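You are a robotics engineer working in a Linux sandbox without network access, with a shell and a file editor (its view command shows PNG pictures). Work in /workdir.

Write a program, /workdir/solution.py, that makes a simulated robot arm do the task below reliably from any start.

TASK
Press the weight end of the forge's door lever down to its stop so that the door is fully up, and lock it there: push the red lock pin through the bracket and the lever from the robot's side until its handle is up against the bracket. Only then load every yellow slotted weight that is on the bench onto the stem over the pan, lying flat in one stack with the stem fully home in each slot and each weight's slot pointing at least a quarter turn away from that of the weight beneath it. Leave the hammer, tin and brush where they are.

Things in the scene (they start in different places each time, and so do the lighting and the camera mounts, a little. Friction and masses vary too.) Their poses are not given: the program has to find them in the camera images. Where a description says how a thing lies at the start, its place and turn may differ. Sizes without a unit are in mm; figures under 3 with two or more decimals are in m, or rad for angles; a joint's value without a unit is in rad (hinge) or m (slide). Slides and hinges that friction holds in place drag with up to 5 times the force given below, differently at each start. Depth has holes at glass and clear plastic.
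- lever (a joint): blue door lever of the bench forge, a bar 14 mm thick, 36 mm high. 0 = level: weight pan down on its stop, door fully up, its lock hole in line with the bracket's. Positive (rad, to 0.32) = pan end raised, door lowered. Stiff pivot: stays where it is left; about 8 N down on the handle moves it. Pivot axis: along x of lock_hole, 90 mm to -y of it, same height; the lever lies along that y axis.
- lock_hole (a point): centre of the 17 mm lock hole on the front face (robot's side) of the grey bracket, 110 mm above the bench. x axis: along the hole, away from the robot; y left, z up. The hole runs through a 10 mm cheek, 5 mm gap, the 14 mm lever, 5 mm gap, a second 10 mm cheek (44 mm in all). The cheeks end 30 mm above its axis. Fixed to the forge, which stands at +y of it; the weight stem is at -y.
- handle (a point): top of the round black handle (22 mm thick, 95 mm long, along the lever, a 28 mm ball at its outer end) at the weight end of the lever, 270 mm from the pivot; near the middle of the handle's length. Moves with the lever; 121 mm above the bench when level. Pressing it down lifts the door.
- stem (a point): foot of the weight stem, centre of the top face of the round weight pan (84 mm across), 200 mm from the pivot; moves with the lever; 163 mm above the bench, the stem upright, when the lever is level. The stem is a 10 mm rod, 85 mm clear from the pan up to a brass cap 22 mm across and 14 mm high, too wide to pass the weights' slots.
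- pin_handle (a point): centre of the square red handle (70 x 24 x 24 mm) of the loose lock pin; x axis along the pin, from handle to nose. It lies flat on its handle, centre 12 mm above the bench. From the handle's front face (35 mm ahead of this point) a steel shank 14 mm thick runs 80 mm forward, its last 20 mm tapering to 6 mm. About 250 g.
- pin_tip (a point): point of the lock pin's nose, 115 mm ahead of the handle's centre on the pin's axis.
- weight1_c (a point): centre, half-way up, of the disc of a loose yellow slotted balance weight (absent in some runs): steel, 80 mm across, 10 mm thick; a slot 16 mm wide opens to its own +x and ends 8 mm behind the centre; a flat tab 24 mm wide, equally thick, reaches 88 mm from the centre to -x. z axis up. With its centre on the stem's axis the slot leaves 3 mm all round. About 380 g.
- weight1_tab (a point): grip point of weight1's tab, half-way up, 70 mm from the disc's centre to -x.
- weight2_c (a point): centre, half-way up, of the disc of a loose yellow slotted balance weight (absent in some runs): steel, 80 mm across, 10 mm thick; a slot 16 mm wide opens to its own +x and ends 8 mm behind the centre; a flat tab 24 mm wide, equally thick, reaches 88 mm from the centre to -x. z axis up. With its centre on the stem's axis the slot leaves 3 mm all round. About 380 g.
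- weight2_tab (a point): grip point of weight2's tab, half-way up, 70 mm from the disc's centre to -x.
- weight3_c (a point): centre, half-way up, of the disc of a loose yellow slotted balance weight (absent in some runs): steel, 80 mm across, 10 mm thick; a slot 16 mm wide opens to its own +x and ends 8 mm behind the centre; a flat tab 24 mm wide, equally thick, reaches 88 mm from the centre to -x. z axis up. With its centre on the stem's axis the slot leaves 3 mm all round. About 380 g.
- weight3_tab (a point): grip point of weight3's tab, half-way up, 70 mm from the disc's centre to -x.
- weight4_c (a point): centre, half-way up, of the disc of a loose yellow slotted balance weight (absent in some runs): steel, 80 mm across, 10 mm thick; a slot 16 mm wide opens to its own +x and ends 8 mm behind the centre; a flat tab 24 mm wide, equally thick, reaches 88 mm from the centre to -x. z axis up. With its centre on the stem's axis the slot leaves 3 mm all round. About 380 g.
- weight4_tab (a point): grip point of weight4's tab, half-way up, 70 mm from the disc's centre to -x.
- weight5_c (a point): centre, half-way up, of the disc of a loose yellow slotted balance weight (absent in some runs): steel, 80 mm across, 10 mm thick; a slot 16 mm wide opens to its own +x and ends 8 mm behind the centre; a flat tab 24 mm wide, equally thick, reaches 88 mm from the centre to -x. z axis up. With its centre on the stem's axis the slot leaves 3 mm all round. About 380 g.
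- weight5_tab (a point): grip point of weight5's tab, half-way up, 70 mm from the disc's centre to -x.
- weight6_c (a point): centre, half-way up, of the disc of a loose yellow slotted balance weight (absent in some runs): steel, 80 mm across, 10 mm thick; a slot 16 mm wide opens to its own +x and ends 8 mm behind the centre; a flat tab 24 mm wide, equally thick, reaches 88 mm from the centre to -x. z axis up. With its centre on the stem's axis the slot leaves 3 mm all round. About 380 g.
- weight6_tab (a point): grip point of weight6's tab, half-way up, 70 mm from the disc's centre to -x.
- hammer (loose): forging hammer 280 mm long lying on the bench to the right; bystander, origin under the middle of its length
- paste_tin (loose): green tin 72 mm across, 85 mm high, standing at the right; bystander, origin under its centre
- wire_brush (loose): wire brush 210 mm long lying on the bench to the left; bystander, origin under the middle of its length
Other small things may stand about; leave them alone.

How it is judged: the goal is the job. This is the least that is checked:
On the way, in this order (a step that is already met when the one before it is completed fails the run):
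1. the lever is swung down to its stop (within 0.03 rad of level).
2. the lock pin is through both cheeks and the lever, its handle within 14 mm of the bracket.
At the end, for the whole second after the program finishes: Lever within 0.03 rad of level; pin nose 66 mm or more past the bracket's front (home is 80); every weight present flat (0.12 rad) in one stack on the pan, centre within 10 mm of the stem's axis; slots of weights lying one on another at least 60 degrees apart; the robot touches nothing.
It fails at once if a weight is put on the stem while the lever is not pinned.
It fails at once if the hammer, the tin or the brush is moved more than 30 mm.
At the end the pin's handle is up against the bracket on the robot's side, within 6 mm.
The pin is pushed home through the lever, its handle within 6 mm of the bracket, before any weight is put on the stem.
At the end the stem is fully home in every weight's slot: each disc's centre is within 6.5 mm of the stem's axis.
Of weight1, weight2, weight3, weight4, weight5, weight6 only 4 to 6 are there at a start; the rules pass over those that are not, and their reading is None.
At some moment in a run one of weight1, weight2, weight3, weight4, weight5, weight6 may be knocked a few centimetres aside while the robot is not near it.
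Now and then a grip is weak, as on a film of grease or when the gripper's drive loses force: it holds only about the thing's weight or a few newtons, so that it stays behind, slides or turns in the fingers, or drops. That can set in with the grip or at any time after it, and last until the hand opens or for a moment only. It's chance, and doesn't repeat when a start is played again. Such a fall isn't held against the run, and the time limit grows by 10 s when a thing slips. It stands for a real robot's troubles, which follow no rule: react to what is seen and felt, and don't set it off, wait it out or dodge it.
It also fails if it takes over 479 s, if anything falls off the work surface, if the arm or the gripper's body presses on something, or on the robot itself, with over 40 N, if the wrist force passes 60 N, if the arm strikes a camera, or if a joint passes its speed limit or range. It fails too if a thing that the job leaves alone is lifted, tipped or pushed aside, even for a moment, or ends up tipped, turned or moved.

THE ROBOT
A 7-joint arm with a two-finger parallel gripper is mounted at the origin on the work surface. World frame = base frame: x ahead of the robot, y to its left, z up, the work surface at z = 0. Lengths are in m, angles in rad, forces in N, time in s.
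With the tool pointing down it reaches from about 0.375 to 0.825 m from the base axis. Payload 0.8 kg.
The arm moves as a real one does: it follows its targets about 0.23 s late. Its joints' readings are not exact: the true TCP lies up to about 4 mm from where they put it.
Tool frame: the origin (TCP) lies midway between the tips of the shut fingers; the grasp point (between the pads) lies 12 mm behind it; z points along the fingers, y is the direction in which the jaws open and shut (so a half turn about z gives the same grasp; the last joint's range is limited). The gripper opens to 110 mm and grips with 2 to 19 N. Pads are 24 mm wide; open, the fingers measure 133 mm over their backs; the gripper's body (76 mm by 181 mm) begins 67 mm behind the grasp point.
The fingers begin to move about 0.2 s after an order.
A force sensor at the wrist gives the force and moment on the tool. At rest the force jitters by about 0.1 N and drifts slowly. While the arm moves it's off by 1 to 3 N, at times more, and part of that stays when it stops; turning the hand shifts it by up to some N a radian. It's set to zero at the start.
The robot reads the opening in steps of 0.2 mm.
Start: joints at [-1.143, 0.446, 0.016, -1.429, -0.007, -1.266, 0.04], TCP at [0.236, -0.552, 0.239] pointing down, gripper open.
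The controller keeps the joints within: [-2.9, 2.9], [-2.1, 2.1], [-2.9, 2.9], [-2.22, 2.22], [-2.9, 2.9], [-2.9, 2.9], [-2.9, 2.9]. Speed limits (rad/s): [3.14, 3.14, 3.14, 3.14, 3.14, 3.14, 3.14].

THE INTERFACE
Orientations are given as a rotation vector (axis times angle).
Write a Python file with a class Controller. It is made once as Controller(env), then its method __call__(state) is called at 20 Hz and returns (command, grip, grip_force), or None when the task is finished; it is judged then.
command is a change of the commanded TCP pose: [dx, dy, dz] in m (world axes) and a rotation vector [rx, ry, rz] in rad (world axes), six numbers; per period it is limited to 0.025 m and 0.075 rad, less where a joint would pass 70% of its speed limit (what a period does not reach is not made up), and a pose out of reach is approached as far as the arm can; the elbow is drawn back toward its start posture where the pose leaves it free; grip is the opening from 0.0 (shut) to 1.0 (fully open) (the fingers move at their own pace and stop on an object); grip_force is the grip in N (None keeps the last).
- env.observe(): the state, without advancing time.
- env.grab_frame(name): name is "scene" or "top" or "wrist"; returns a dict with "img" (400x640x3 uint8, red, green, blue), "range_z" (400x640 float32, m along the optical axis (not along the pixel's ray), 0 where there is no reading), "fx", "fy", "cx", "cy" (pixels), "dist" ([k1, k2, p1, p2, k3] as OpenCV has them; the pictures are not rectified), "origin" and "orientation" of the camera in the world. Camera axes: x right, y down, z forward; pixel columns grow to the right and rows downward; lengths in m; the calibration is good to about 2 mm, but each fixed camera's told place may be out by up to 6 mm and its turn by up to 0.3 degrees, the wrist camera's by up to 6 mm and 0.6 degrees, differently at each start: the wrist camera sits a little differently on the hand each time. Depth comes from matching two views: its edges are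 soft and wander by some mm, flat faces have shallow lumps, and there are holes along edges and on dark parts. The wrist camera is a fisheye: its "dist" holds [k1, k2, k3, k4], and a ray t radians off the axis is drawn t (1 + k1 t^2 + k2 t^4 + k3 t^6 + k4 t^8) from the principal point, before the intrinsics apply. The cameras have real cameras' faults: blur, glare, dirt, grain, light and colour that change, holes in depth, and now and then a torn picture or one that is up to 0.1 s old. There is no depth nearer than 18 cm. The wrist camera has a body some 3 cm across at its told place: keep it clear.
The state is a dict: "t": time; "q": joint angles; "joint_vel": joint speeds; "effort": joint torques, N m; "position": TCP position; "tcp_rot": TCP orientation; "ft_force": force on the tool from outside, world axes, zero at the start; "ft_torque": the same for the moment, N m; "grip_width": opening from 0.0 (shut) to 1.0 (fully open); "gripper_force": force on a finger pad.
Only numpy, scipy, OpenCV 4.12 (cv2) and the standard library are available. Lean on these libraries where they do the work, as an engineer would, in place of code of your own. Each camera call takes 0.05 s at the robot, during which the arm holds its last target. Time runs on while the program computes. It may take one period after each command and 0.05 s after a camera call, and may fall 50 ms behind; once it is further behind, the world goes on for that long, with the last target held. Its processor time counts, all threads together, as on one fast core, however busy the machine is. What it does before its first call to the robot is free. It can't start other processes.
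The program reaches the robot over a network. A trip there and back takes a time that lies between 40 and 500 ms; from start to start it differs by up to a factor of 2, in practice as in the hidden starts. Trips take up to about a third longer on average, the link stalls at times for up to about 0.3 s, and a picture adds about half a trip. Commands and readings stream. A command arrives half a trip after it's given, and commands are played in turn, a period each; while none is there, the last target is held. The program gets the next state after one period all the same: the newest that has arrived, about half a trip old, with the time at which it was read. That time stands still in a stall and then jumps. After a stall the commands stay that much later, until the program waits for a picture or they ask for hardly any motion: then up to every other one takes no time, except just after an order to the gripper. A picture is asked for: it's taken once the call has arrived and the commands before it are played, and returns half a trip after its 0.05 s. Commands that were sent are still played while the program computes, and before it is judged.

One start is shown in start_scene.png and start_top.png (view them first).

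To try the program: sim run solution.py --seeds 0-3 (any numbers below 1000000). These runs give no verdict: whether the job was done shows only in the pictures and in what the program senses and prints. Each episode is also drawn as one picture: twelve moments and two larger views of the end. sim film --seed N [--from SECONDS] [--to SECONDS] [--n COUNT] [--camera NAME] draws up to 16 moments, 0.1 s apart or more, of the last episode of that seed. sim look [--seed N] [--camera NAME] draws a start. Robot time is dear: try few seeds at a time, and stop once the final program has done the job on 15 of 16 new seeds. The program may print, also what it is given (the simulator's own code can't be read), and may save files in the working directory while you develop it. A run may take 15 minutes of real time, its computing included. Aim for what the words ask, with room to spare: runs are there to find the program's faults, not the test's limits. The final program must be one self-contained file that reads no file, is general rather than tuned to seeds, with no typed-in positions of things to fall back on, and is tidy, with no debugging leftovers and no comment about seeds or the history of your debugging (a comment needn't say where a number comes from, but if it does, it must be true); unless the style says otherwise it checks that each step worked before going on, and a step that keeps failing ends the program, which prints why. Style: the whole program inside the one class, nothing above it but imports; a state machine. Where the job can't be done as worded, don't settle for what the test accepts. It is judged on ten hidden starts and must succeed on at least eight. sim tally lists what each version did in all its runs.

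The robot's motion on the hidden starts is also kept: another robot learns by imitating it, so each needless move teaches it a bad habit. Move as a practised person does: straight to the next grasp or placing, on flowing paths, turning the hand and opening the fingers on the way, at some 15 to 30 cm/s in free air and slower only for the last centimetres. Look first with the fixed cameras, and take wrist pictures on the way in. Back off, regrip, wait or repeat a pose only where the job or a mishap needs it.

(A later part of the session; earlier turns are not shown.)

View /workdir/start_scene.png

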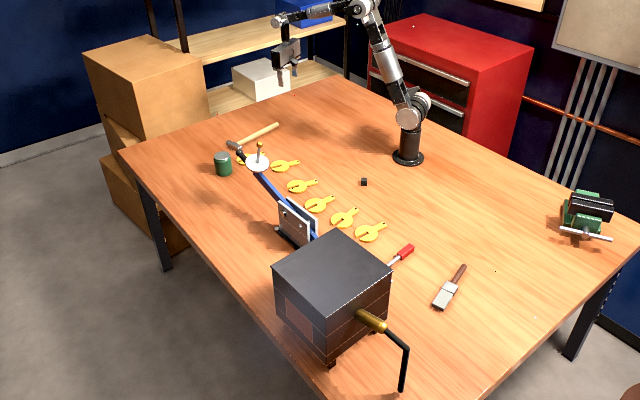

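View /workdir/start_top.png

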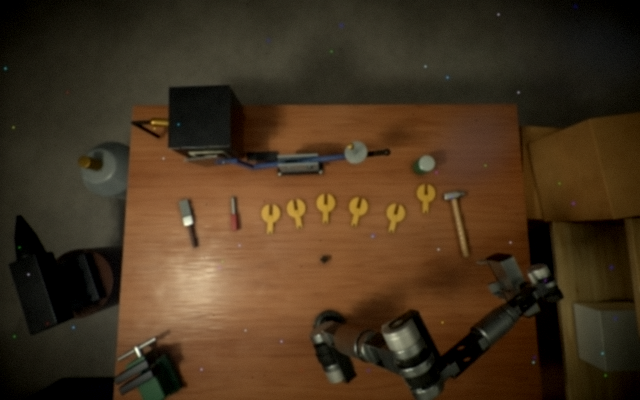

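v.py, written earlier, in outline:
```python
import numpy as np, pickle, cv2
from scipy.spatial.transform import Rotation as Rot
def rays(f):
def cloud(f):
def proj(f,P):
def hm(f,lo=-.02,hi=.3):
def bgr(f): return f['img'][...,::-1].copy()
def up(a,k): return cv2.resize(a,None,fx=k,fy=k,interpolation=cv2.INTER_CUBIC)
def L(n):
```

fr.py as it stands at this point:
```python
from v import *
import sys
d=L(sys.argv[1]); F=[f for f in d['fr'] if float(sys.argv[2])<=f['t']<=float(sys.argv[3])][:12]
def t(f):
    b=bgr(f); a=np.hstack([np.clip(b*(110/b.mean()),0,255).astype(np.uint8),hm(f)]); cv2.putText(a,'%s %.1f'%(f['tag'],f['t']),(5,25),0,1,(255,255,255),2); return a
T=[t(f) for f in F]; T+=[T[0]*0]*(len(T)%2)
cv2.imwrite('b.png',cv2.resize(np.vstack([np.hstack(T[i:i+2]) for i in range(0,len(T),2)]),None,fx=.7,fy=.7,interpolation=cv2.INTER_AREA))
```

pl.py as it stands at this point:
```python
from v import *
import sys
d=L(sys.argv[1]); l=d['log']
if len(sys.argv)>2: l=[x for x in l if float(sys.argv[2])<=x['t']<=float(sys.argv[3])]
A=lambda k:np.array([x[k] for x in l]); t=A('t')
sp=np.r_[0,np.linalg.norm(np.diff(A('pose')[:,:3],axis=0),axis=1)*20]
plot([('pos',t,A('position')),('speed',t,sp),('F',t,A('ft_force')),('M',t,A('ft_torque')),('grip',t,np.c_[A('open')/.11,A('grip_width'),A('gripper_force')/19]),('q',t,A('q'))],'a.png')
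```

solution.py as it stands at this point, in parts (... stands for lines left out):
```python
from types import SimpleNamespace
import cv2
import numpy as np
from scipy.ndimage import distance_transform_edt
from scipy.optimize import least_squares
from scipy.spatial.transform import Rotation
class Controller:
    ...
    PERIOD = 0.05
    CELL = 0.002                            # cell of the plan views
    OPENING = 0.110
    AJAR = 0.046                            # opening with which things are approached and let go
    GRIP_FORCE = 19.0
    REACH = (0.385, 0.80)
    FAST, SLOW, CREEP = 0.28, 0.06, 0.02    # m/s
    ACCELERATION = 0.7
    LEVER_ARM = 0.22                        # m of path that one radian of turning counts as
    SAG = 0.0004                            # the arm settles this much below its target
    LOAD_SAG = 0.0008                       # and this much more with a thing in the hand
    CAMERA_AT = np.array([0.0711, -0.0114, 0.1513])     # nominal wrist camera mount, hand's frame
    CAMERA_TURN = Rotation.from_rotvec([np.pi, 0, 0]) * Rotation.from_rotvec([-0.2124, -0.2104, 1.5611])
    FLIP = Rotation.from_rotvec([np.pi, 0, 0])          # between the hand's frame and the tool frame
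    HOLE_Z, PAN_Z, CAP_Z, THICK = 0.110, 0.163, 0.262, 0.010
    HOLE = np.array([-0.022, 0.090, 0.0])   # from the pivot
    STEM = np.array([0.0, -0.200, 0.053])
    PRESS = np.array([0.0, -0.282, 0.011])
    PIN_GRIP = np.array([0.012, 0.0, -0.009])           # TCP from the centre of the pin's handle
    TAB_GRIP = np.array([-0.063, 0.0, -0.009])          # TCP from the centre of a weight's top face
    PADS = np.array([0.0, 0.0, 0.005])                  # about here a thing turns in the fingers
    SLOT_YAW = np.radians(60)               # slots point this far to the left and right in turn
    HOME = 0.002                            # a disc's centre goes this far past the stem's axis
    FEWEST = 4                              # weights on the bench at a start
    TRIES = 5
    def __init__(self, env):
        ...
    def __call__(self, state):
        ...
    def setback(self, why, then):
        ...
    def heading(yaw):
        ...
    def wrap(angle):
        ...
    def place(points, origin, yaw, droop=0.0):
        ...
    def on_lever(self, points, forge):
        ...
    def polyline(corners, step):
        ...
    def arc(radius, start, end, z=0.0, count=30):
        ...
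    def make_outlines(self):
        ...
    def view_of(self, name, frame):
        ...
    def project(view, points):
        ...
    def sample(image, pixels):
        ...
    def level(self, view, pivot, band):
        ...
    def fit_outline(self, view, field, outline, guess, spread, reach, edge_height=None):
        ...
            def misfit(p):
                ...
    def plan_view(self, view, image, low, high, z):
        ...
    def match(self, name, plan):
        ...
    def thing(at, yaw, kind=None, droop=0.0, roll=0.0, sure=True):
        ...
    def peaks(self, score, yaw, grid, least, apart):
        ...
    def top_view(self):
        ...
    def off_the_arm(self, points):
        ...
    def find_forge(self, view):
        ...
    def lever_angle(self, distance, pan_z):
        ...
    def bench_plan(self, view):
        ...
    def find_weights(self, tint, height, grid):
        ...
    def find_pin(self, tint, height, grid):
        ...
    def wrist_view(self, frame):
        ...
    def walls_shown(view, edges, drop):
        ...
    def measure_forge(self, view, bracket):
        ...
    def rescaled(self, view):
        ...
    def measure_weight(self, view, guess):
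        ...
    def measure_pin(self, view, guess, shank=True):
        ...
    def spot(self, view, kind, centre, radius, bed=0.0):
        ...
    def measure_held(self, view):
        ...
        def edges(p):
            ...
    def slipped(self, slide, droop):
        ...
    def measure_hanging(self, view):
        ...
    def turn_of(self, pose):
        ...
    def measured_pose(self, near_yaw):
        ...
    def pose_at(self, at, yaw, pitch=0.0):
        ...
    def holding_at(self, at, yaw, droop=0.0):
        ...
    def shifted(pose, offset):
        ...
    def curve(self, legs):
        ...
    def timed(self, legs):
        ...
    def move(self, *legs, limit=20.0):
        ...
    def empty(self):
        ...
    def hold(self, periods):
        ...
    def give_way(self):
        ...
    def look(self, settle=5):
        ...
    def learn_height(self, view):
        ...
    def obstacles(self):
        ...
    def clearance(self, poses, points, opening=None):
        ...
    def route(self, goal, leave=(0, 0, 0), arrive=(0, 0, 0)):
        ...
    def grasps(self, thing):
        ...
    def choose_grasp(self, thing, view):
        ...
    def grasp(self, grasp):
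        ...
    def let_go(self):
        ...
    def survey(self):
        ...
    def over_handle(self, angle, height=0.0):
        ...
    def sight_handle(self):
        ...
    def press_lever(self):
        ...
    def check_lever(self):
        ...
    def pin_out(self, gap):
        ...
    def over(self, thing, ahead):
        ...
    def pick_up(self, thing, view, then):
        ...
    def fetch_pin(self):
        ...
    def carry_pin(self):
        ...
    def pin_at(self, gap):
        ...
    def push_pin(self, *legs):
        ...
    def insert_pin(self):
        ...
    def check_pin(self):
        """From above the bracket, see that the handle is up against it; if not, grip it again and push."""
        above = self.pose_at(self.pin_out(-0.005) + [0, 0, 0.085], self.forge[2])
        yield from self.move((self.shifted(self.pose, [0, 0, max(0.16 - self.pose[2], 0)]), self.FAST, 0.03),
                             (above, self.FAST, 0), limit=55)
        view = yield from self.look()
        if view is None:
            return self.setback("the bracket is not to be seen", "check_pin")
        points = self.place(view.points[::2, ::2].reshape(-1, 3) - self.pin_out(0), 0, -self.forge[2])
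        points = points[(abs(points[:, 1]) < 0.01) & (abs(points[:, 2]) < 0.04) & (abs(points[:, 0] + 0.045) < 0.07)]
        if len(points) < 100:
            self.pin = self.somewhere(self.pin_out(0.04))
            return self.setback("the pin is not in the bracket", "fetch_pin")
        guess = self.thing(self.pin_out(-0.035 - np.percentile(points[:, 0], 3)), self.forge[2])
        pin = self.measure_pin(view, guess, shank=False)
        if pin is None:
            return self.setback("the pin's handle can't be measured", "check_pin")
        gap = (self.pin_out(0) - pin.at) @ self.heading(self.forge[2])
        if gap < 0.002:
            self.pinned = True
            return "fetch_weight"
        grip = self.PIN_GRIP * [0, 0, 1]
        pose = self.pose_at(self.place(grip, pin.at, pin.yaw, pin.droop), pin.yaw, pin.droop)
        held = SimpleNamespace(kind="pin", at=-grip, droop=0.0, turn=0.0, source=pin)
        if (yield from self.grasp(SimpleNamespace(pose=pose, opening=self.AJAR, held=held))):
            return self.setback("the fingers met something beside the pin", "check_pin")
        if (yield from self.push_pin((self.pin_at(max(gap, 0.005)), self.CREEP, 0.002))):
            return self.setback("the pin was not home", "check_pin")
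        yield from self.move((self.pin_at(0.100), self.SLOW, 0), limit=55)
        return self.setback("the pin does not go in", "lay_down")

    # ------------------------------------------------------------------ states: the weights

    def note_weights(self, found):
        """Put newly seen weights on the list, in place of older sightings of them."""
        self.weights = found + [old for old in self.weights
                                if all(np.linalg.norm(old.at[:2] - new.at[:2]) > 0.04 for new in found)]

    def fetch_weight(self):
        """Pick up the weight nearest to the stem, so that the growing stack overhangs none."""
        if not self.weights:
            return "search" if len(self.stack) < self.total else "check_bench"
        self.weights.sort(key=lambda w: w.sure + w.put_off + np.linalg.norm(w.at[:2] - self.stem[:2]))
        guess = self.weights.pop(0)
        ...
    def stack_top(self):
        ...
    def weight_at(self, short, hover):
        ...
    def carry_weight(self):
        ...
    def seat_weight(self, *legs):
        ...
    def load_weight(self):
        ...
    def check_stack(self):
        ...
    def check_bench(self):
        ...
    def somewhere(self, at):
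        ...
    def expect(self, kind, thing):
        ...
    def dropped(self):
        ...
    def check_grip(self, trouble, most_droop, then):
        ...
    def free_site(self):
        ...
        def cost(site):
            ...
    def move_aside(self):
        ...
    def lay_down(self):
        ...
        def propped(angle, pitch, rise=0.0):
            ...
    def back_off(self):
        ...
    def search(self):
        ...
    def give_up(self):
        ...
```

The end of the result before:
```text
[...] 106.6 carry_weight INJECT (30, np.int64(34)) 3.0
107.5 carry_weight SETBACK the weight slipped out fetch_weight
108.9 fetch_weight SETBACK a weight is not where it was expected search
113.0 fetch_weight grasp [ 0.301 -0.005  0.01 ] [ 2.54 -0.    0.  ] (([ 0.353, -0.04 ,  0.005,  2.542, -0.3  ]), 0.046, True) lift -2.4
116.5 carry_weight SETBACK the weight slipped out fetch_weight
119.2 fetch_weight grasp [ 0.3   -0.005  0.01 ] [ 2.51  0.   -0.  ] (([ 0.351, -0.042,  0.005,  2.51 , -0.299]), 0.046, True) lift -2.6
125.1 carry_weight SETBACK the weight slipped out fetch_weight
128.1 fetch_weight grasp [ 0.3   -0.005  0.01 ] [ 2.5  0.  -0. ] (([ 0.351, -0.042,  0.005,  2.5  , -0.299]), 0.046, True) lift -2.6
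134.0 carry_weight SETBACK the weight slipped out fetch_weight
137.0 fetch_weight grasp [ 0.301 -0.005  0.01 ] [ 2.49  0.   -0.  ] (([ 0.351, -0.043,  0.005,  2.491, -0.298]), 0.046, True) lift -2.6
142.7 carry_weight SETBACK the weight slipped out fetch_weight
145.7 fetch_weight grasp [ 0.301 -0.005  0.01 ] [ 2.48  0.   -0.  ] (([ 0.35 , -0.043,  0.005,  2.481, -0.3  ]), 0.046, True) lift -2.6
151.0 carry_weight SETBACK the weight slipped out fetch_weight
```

```bash
cd /workdir; cat > gr.py <<'E'
from v import *
import sys
d=L(sys.argv[1]); l=d['log']
for i in range(1,len(l)):
  if l[i]['open']==0 and l[i-1]['open']>0 and l[i]['tag']=='fetch_weight':
    j=i
    while l[j]['gripper_force']<5 and j<len(l)-60: j+=1
    b=l[j-12]; print('t %.1f z %.1f'%(l[i]['t'],(l[j+2]['position'][2]+l[j]['lift'])*1e3))
    S=l[j-2:j+50:4]
    print('   z ',' '.join('%5.0f'%((x['position'][2]+x['lift'])*1e3) for x in S)); print('   w ',' '.join('%5.1f'%(x['grip_width']*110) for x in S)); print('   gf',' '.join('%5.1f'%(x['gripper_force']) for x in S));print('   Fz',' '.join('%5.1f'%(x['ft_force'][2]-b['ft_force'][2]) for x in S))
    print('   My',' '.join('%5.2f'%(-Rot.from_rotvec(x['tcp_rot']).inv().apply(x['ft_torque']-b['ft_torque'])[1]) for x in S))
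E
python3 gr.py rbe23 | head -48; echo; python3 gr.py r006d | sed -n '1,12p;25,36p;79,200p'; python3 fr.py rbe23 45 54
```

View /workdir/b.png

```text
t 27.2 z 1.5
   z      2     2     2    13    54    90   131   179   180   180   179   176   174
   w   41.2  23.9  23.9  23.9  23.9  23.9  23.9  23.9  23.9  23.9  23.9  23.9  23.9
   gf   0.0  19.0  19.0  19.0  19.0  19.0  19.0  19.0  19.0  19.0  19.0  19.0  19.0
   Fz   0.5   5.4  -0.8  -4.9  -4.4  -2.7  -3.9  -3.4  -3.1  -3.1  -3.2  -3.6  -3.7
   My -0.00  0.24 -0.28  0.20  0.12  0.14  0.16  0.14  0.15  0.16  0.18  0.15  0.15
t 37.0 z 1.4
   z      2     1     2    14    47    80    98   135   153   190   190   190   190
   w   32.8  23.9  23.9  23.9  23.9  23.4  23.2  23.2  23.2  23.2  23.2  23.2  23.2
   gf   0.0  19.0  19.0  19.0   2.0  19.0  19.0  19.0  19.0  19.0  19.0  19.0  19.0
   Fz   0.0   2.7  -1.7  -4.3  -2.1  -2.4  -3.8  -3.0  -3.0  -2.9  -2.9  -3.1  -3.1
   My -0.01 -0.05 -0.14  0.20 -0.06  0.08  0.12  0.08  0.05  0.00  0.05  0.05  0.05
t 49.4 z 5.5
   z      6     6     6    20    50    86   108   135   164   194   194   194   194
   w   38.2  23.4  23.2  23.2  23.2  23.2  23.2  23.2  23.2  23.2  23.2  23.2  23.2
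   gf   0.0  19.0  19.0  19.0  19.0  19.0  19.0  19.0  19.0  19.0  19.0  19.0  19.0
   Fz   0.6  11.2  -1.2  -3.4  -1.4  -2.6  -3.0  -2.5  -1.5  -2.7  -2.3  -2.0  -2.4
   My -0.00  0.38 -0.13  0.20  0.12  0.10  0.10  0.10  0.11  0.10  0.10  0.11  0.10
t 60.0 z 5.5
   z      6     5     5    18    48    75    95   120   137   155   173   181   185
   w   32.8  23.4  23.4  23.4  23.4  23.4  23.4  23.7   1.0   0.5   0.5   0.5  18.2
   gf   0.0  19.0  19.0  19.0  19.0  19.0  19.0   2.0   0.0   0.0   0.0   0.0   0.0
   Fz  -0.0   6.5   5.0  -4.2  -2.1  -3.0  -3.8  -3.2   0.7   0.7   0.1   0.4   0.4
   My -0.00  0.35  0.09  0.21  0.12  0.14  0.14 -0.45  0.00 -0.01  0.01 -0.00  0.00
t 66.1 z 5.5
   z      6     6     6    19    38    52    54    49    32    13     8     8     9
   w   80.6  72.2  72.2  72.2  72.2  72.2  72.2  72.2  72.2  72.2  74.5  87.8  88.2
   gf   0.0  19.0  19.0  19.0  19.0  19.0  19.0  19.0  19.0  19.0   0.0   0.0   0.0
   Fz  -0.1   1.8  -0.6  -4.4  -4.3  -3.0  -3.4  -4.2  -4.3  -5.2   0.3  -0.3  -1.2
   My  0.01  0.01 -0.25 -0.00 -0.07 -0.09 -0.11 -0.20 -0.13 -0.12 -0.02 -0.01 -0.01
t 72.1 z 5.7
   z      6     6     6    14    41    82   110   136   154   181   204   204   204
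   w   39.2  23.2  23.2  23.2  23.2  23.2  23.2  23.2  23.2  23.2  23.2  23.2  23.2
   gf   0.0  19.0  19.0  19.0  19.0  19.0  19.0  19.0  19.0  19.0  19.0  19.0  19.0
   Fz   0.2   2.7   1.9  -5.0  -3.4  -3.3  -4.1  -3.7  -3.1  -3.1  -3.7  -3.3  -3.3
   My -0.00  0.08 -0.24  0.18  0.13  0.13  0.13  0.15  0.17  0.17  0.14  0.15  0.16
t 83.6 z 5.5
   z      6     5     7    28    61    85   104   120   143   159   181   198   211
   w   31.8  23.4  23.4  23.4  23.4  23.4  23.4  23.4  23.9  21.7   0.5   0.5   0.5
   gf   0.0  19.0  19.0  19.0  19.0  19.0  19.0  19.0   1.7   0.0   0.0   0.0   0.0
   Fz   0.9   3.4  -1.7  -3.6  -3.4  -2.2  -2.4  -1.5  -0.4   0.4  -0.7   0.7   0.8
   My -0.00 -0.23 -0.02  0.15  0.13  0.11  0.15  0.11 -0.03  0.01 -0.03 -0.01 -0.01
t 91.6 z 5.6
   z      8     6     6    20    48    76    97   116   138   157   177   194   207
   w   45.9  23.2  23.2  23.2  23.2  23.2  23.2  23.2  23.2  23.2  23.2  23.2  23.2
   gf   0.0  18.9  18.9  18.9  18.9  18.9  18.9  18.9  18.9  18.9  18.9  18.9  18.9
   Fz   0.6   2.9  -0.2  -3.0  -2.8  -2.6  -2.9  -3.1  -2.3  -3.2  -3.4  -4.5  -3.3
   My  0.01 -0.01  0.11  0.11  0.19  0.13  0.13  0.12  0.11  0.10  0.09  0.07  0.07

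t 29.3 z 1.6
   z      3     2     2     6    34    67    92   107   180   180   180   180   179
   w   45.9  23.9  23.9  23.9  23.9  23.9  23.9  23.9  23.9  23.9  23.9  23.9  23.9
   gf   0.0  19.0  19.0  19.0  19.0  19.0  19.0  19.0  19.0  19.0  19.0  19.0  19.0
   Fz   0.4   3.3   4.4  -4.9  -4.4  -2.8  -3.5  -3.3  -3.8  -3.9  -4.0  -3.8  -3.9
   My -0.01  0.13  0.14  0.21  0.17  0.15  0.16  0.16  0.18  0.18  0.19  0.19  0.22
t 40.7 z 1.5
   z      2     1     2     3    40    62    73    94   107   124   143   158   190
   w   37.2  23.9  23.9  23.9  23.9  23.9  23.9  23.9  23.9  23.9  23.9  23.9  23.9
   gf   0.0  19.0  19.0  19.0  19.0  19.0  19.0  19.0  19.0  19.0  19.0  19.0  19.0
   Fz   0.6   3.0   1.3  -3.8  -2.6  -3.3  -2.6  -3.7  -2.8  -3.2  -3.9  -2.0  -3.3
   My -0.02  0.00 -0.10  0.16  0.18  0.13  0.14  0.13  0.13  0.13  0.15  0.14  0.15
t 83.5 z 1.5
   z      2     1     1    15    49    71    97   137   168   180   195   208   210
   w   32.8  23.9  23.9  23.7  23.7  23.7  23.7  23.7  23.7  23.7  23.7  23.7  23.7
   gf   0.0  19.0  19.0  19.0  19.0  19.0  19.0  19.0  19.0  19.0  19.0  19.0  19.0
   Fz   0.1   8.6  -0.6  -5.1  -4.4  -2.8  -3.9  -3.8  -4.4  -4.7  -4.7  -5.9  -4.8
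   My -0.01  0.40 -0.12  0.20  0.14  0.17  0.15  0.16  0.17  0.18  0.15  0.17  0.01
t 98.5 z 1.8
   z      2     2     2    15    48    65   105   123   152   184   209   211   211
   w   36.2  23.7  23.7  23.7  23.7  23.7  23.7  23.7  23.7  23.7  10.1   0.5   0.5
   gf   0.0  19.0  19.0  19.0  19.0  19.0  19.0  19.0  19.0  19.0   0.1   0.0   0.0
   Fz   1.2   3.8   0.6  -4.1  -4.1  -3.2  -3.0  -4.2  -2.9  -2.4   1.1   1.6   1.8
   My -0.01  0.07 -0.33  0.28  0.20  0.18  0.16  0.15  0.17  0.16 -0.06 -0.03 -0.02
t 197.2 z 1.7
   z      2     2     2    12    38    74   106   133   159   210   210   210   210
   w   42.1  23.7  23.7  23.7  23.7  23.7  23.7  23.7  23.7  23.7  23.7  23.7  23.7
   gf   0.0  19.0  19.0  19.0  19.0  19.0  19.0  19.0  19.0  19.0  19.0  19.0  19.0
   Fz   0.1   2.1  -0.1  -5.7  -4.5  -5.4  -4.5  -4.7  -4.9  -4.6  -4.5  -4.6  -4.3
   My -0.00  0.10 -0.29  0.30  0.21  0.17  0.16  0.16  0.17 -0.00  0.01  0.01  0.02
t 211.4 z 3.1
   z      3     3     3    18    41    83   107   131   160   211   211   211   211
   w   32.8  23.7  23.7  23.7  23.7  23.6  23.6  23.6  23.6  23.6  23.6  23.6  23.6
   gf   0.0  18.9  18.9  19.0  19.0  19.0  19.0  19.0  19.0  19.0  19.0  19.0  19.0
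   Fz  -0.3   4.1   3.6  -5.8  -5.2  -3.9  -5.2  -4.7  -4.3  -4.8  -4.7  -4.8  -4.6
   My -0.01  0.17  0.01  0.24  0.13 -0.00  0.17 -0.00  0.01 -0.02 -0.02 -0.01 -0.01
t 225.6 z 4.5
   z      5     5     5    18    52    66   107   136   159   213   213   213   213
   w   30.6  23.6  23.6  23.6  23.2  23.2  23.0  23.0  23.0  23.0  23.0  23.0  23.0
   gf   0.0  18.9  18.9  19.0  19.0  19.0  19.0  19.0  19.0  19.0  19.0  19.0  19.0
   Fz   0.9   5.6   5.9  -4.0  -1.7  -2.6  -4.5  -3.8  -3.7  -3.4  -3.3  -3.2  -3.1
   My -0.01  0.18  0.07  0.22  0.01 -0.00  0.01 -0.20 -0.05 -0.09 -0.09 -0.09 -0.08
t 240.2 z 97.6
   z    126    98    45    15     7     5     5     5    12    45    76   102   133
   w   45.9  45.9  45.9  45.9  45.9  27.1  23.6  23.6  23.6  23.2  23.0  23.0  23.0
   gf   0.0   0.0   0.0   0.0   0.0   0.0  19.0  19.0  19.0  19.0  19.0  19.0  19.0
   Fz  -1.2  -0.1  -0.6  -0.5  -0.3  -0.2   4.2  -3.1  -4.8  -4.2  -2.2  -5.2  -5.0
   My -0.01  0.00 -0.00  0.00 -0.01  0.00  0.21 -0.08  0.09  0.04 -0.01 -0.09 -0.17
```

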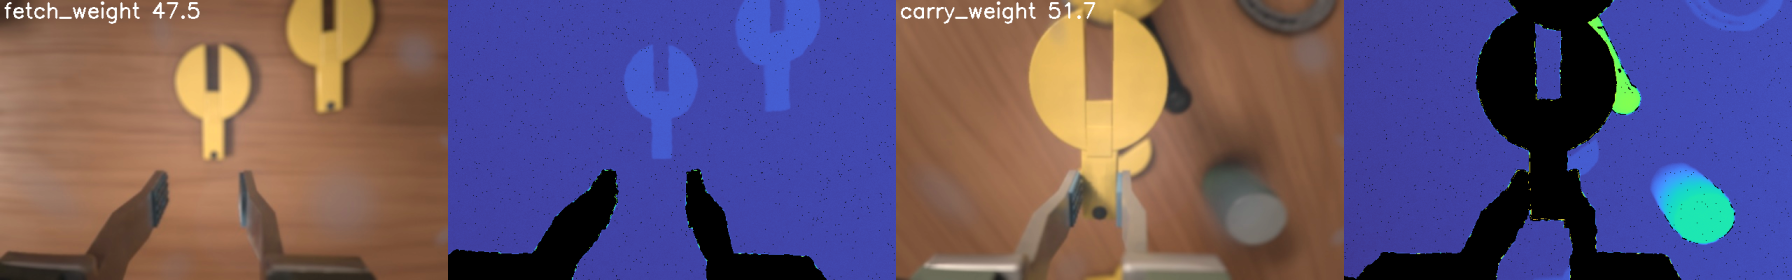

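```bash
cd /workdir; sim film --seed 7 --from 109.5 --to 114 --n 12 --camera wrist; python3 pl.py r006d 100 160; python3 -c "
from v import *
from scipy.optimize import least_squares
l=L('r006d')['log']+L('rbe23')['log']; q=np.array([x['q'] for x in l]); P=np.array([x['position'] for x in l]); U=-Rot.from_rotvec([x['tcp_rot'] for x in l]).apply([0,0,1])
f=lambda p:np.linalg.norm(P+p[0]*U-[0,0,p[1]],axis=1)-np.sqrt(p[2]+p[3]*np.cos(q[:,3])+p[4]*np.sin(q[:,3]))
s=least_squares(f,[.25,.25,.35,.33,0]); p=s.x; print(p,f(p).std(),q[:,3].min(),[np.sqrt(p[2]+p[3]*np.cos(a)+p[4]*np.sin(a)) for a in (-2.22,-2.18,-.4)], q.min(0),q.max(0))
"; ls -t pics | head -2
```

View /workdir/a.png

```text
picture: /workdir/pics/part_0_7.png
[ 0.2917  0.2212  0.3695  0.4041 -0.0263] 0.010712758256626539 -2.2135433727212996 [np.float64(0.3822099808894093), np.float64(0.3997117643000484), np.float64(0.8671026138371722)] [-1.1428  0.0762 -0.5996 -2.2135 -0.5662 -1.5036 -2.809 ] [ 1.0297  0.7867  0.5548 -1.105   0.9293 -0.1761  2.7258]
part_0_7.png
film_21_9.png
```

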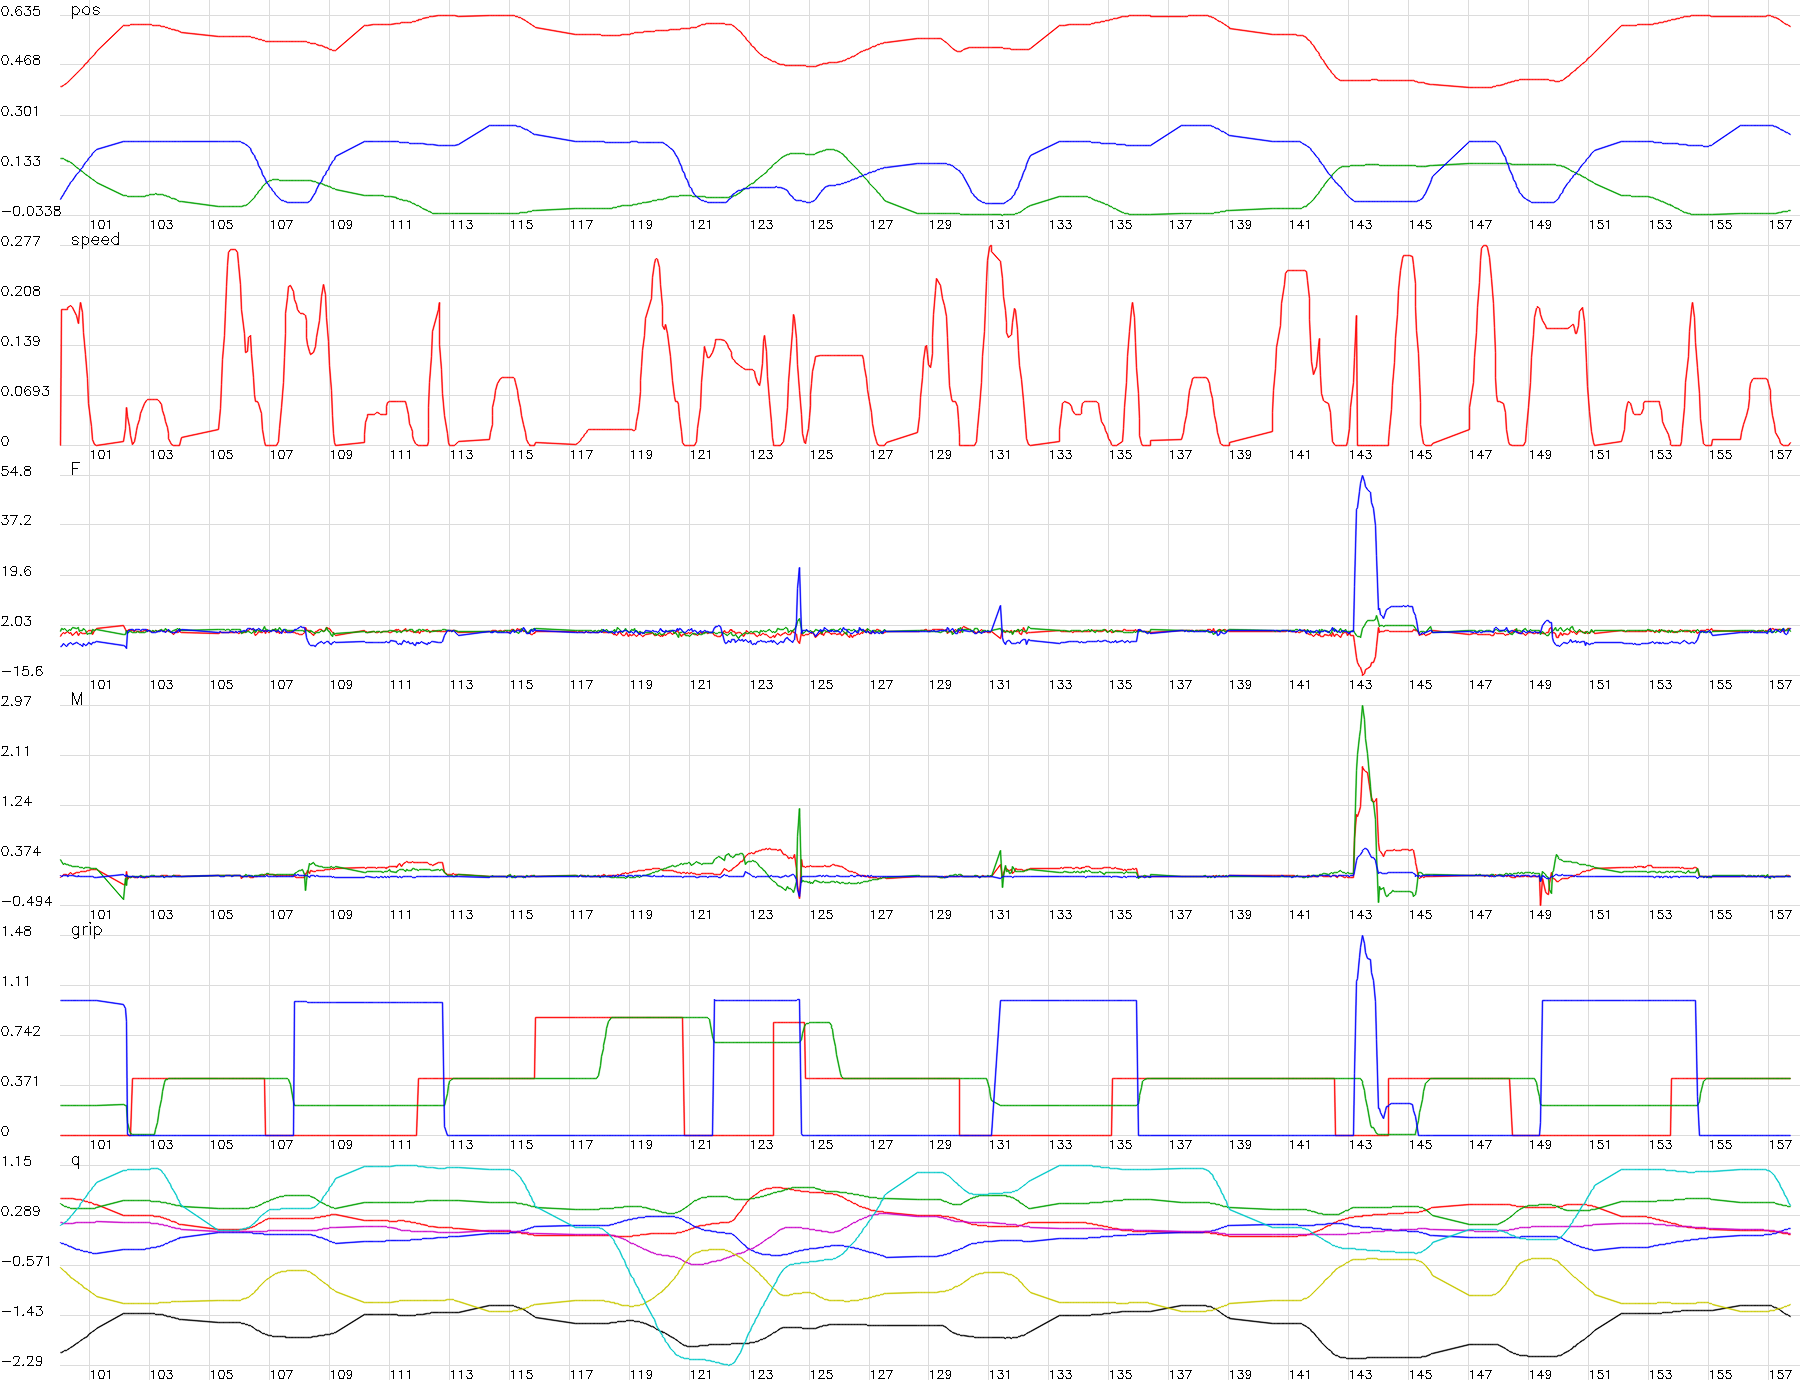

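```bash
cd /workdir; python3 fr.py r006d 100 146
```

View /workdir/b.png

View /workdir/pics/part_0_7.png

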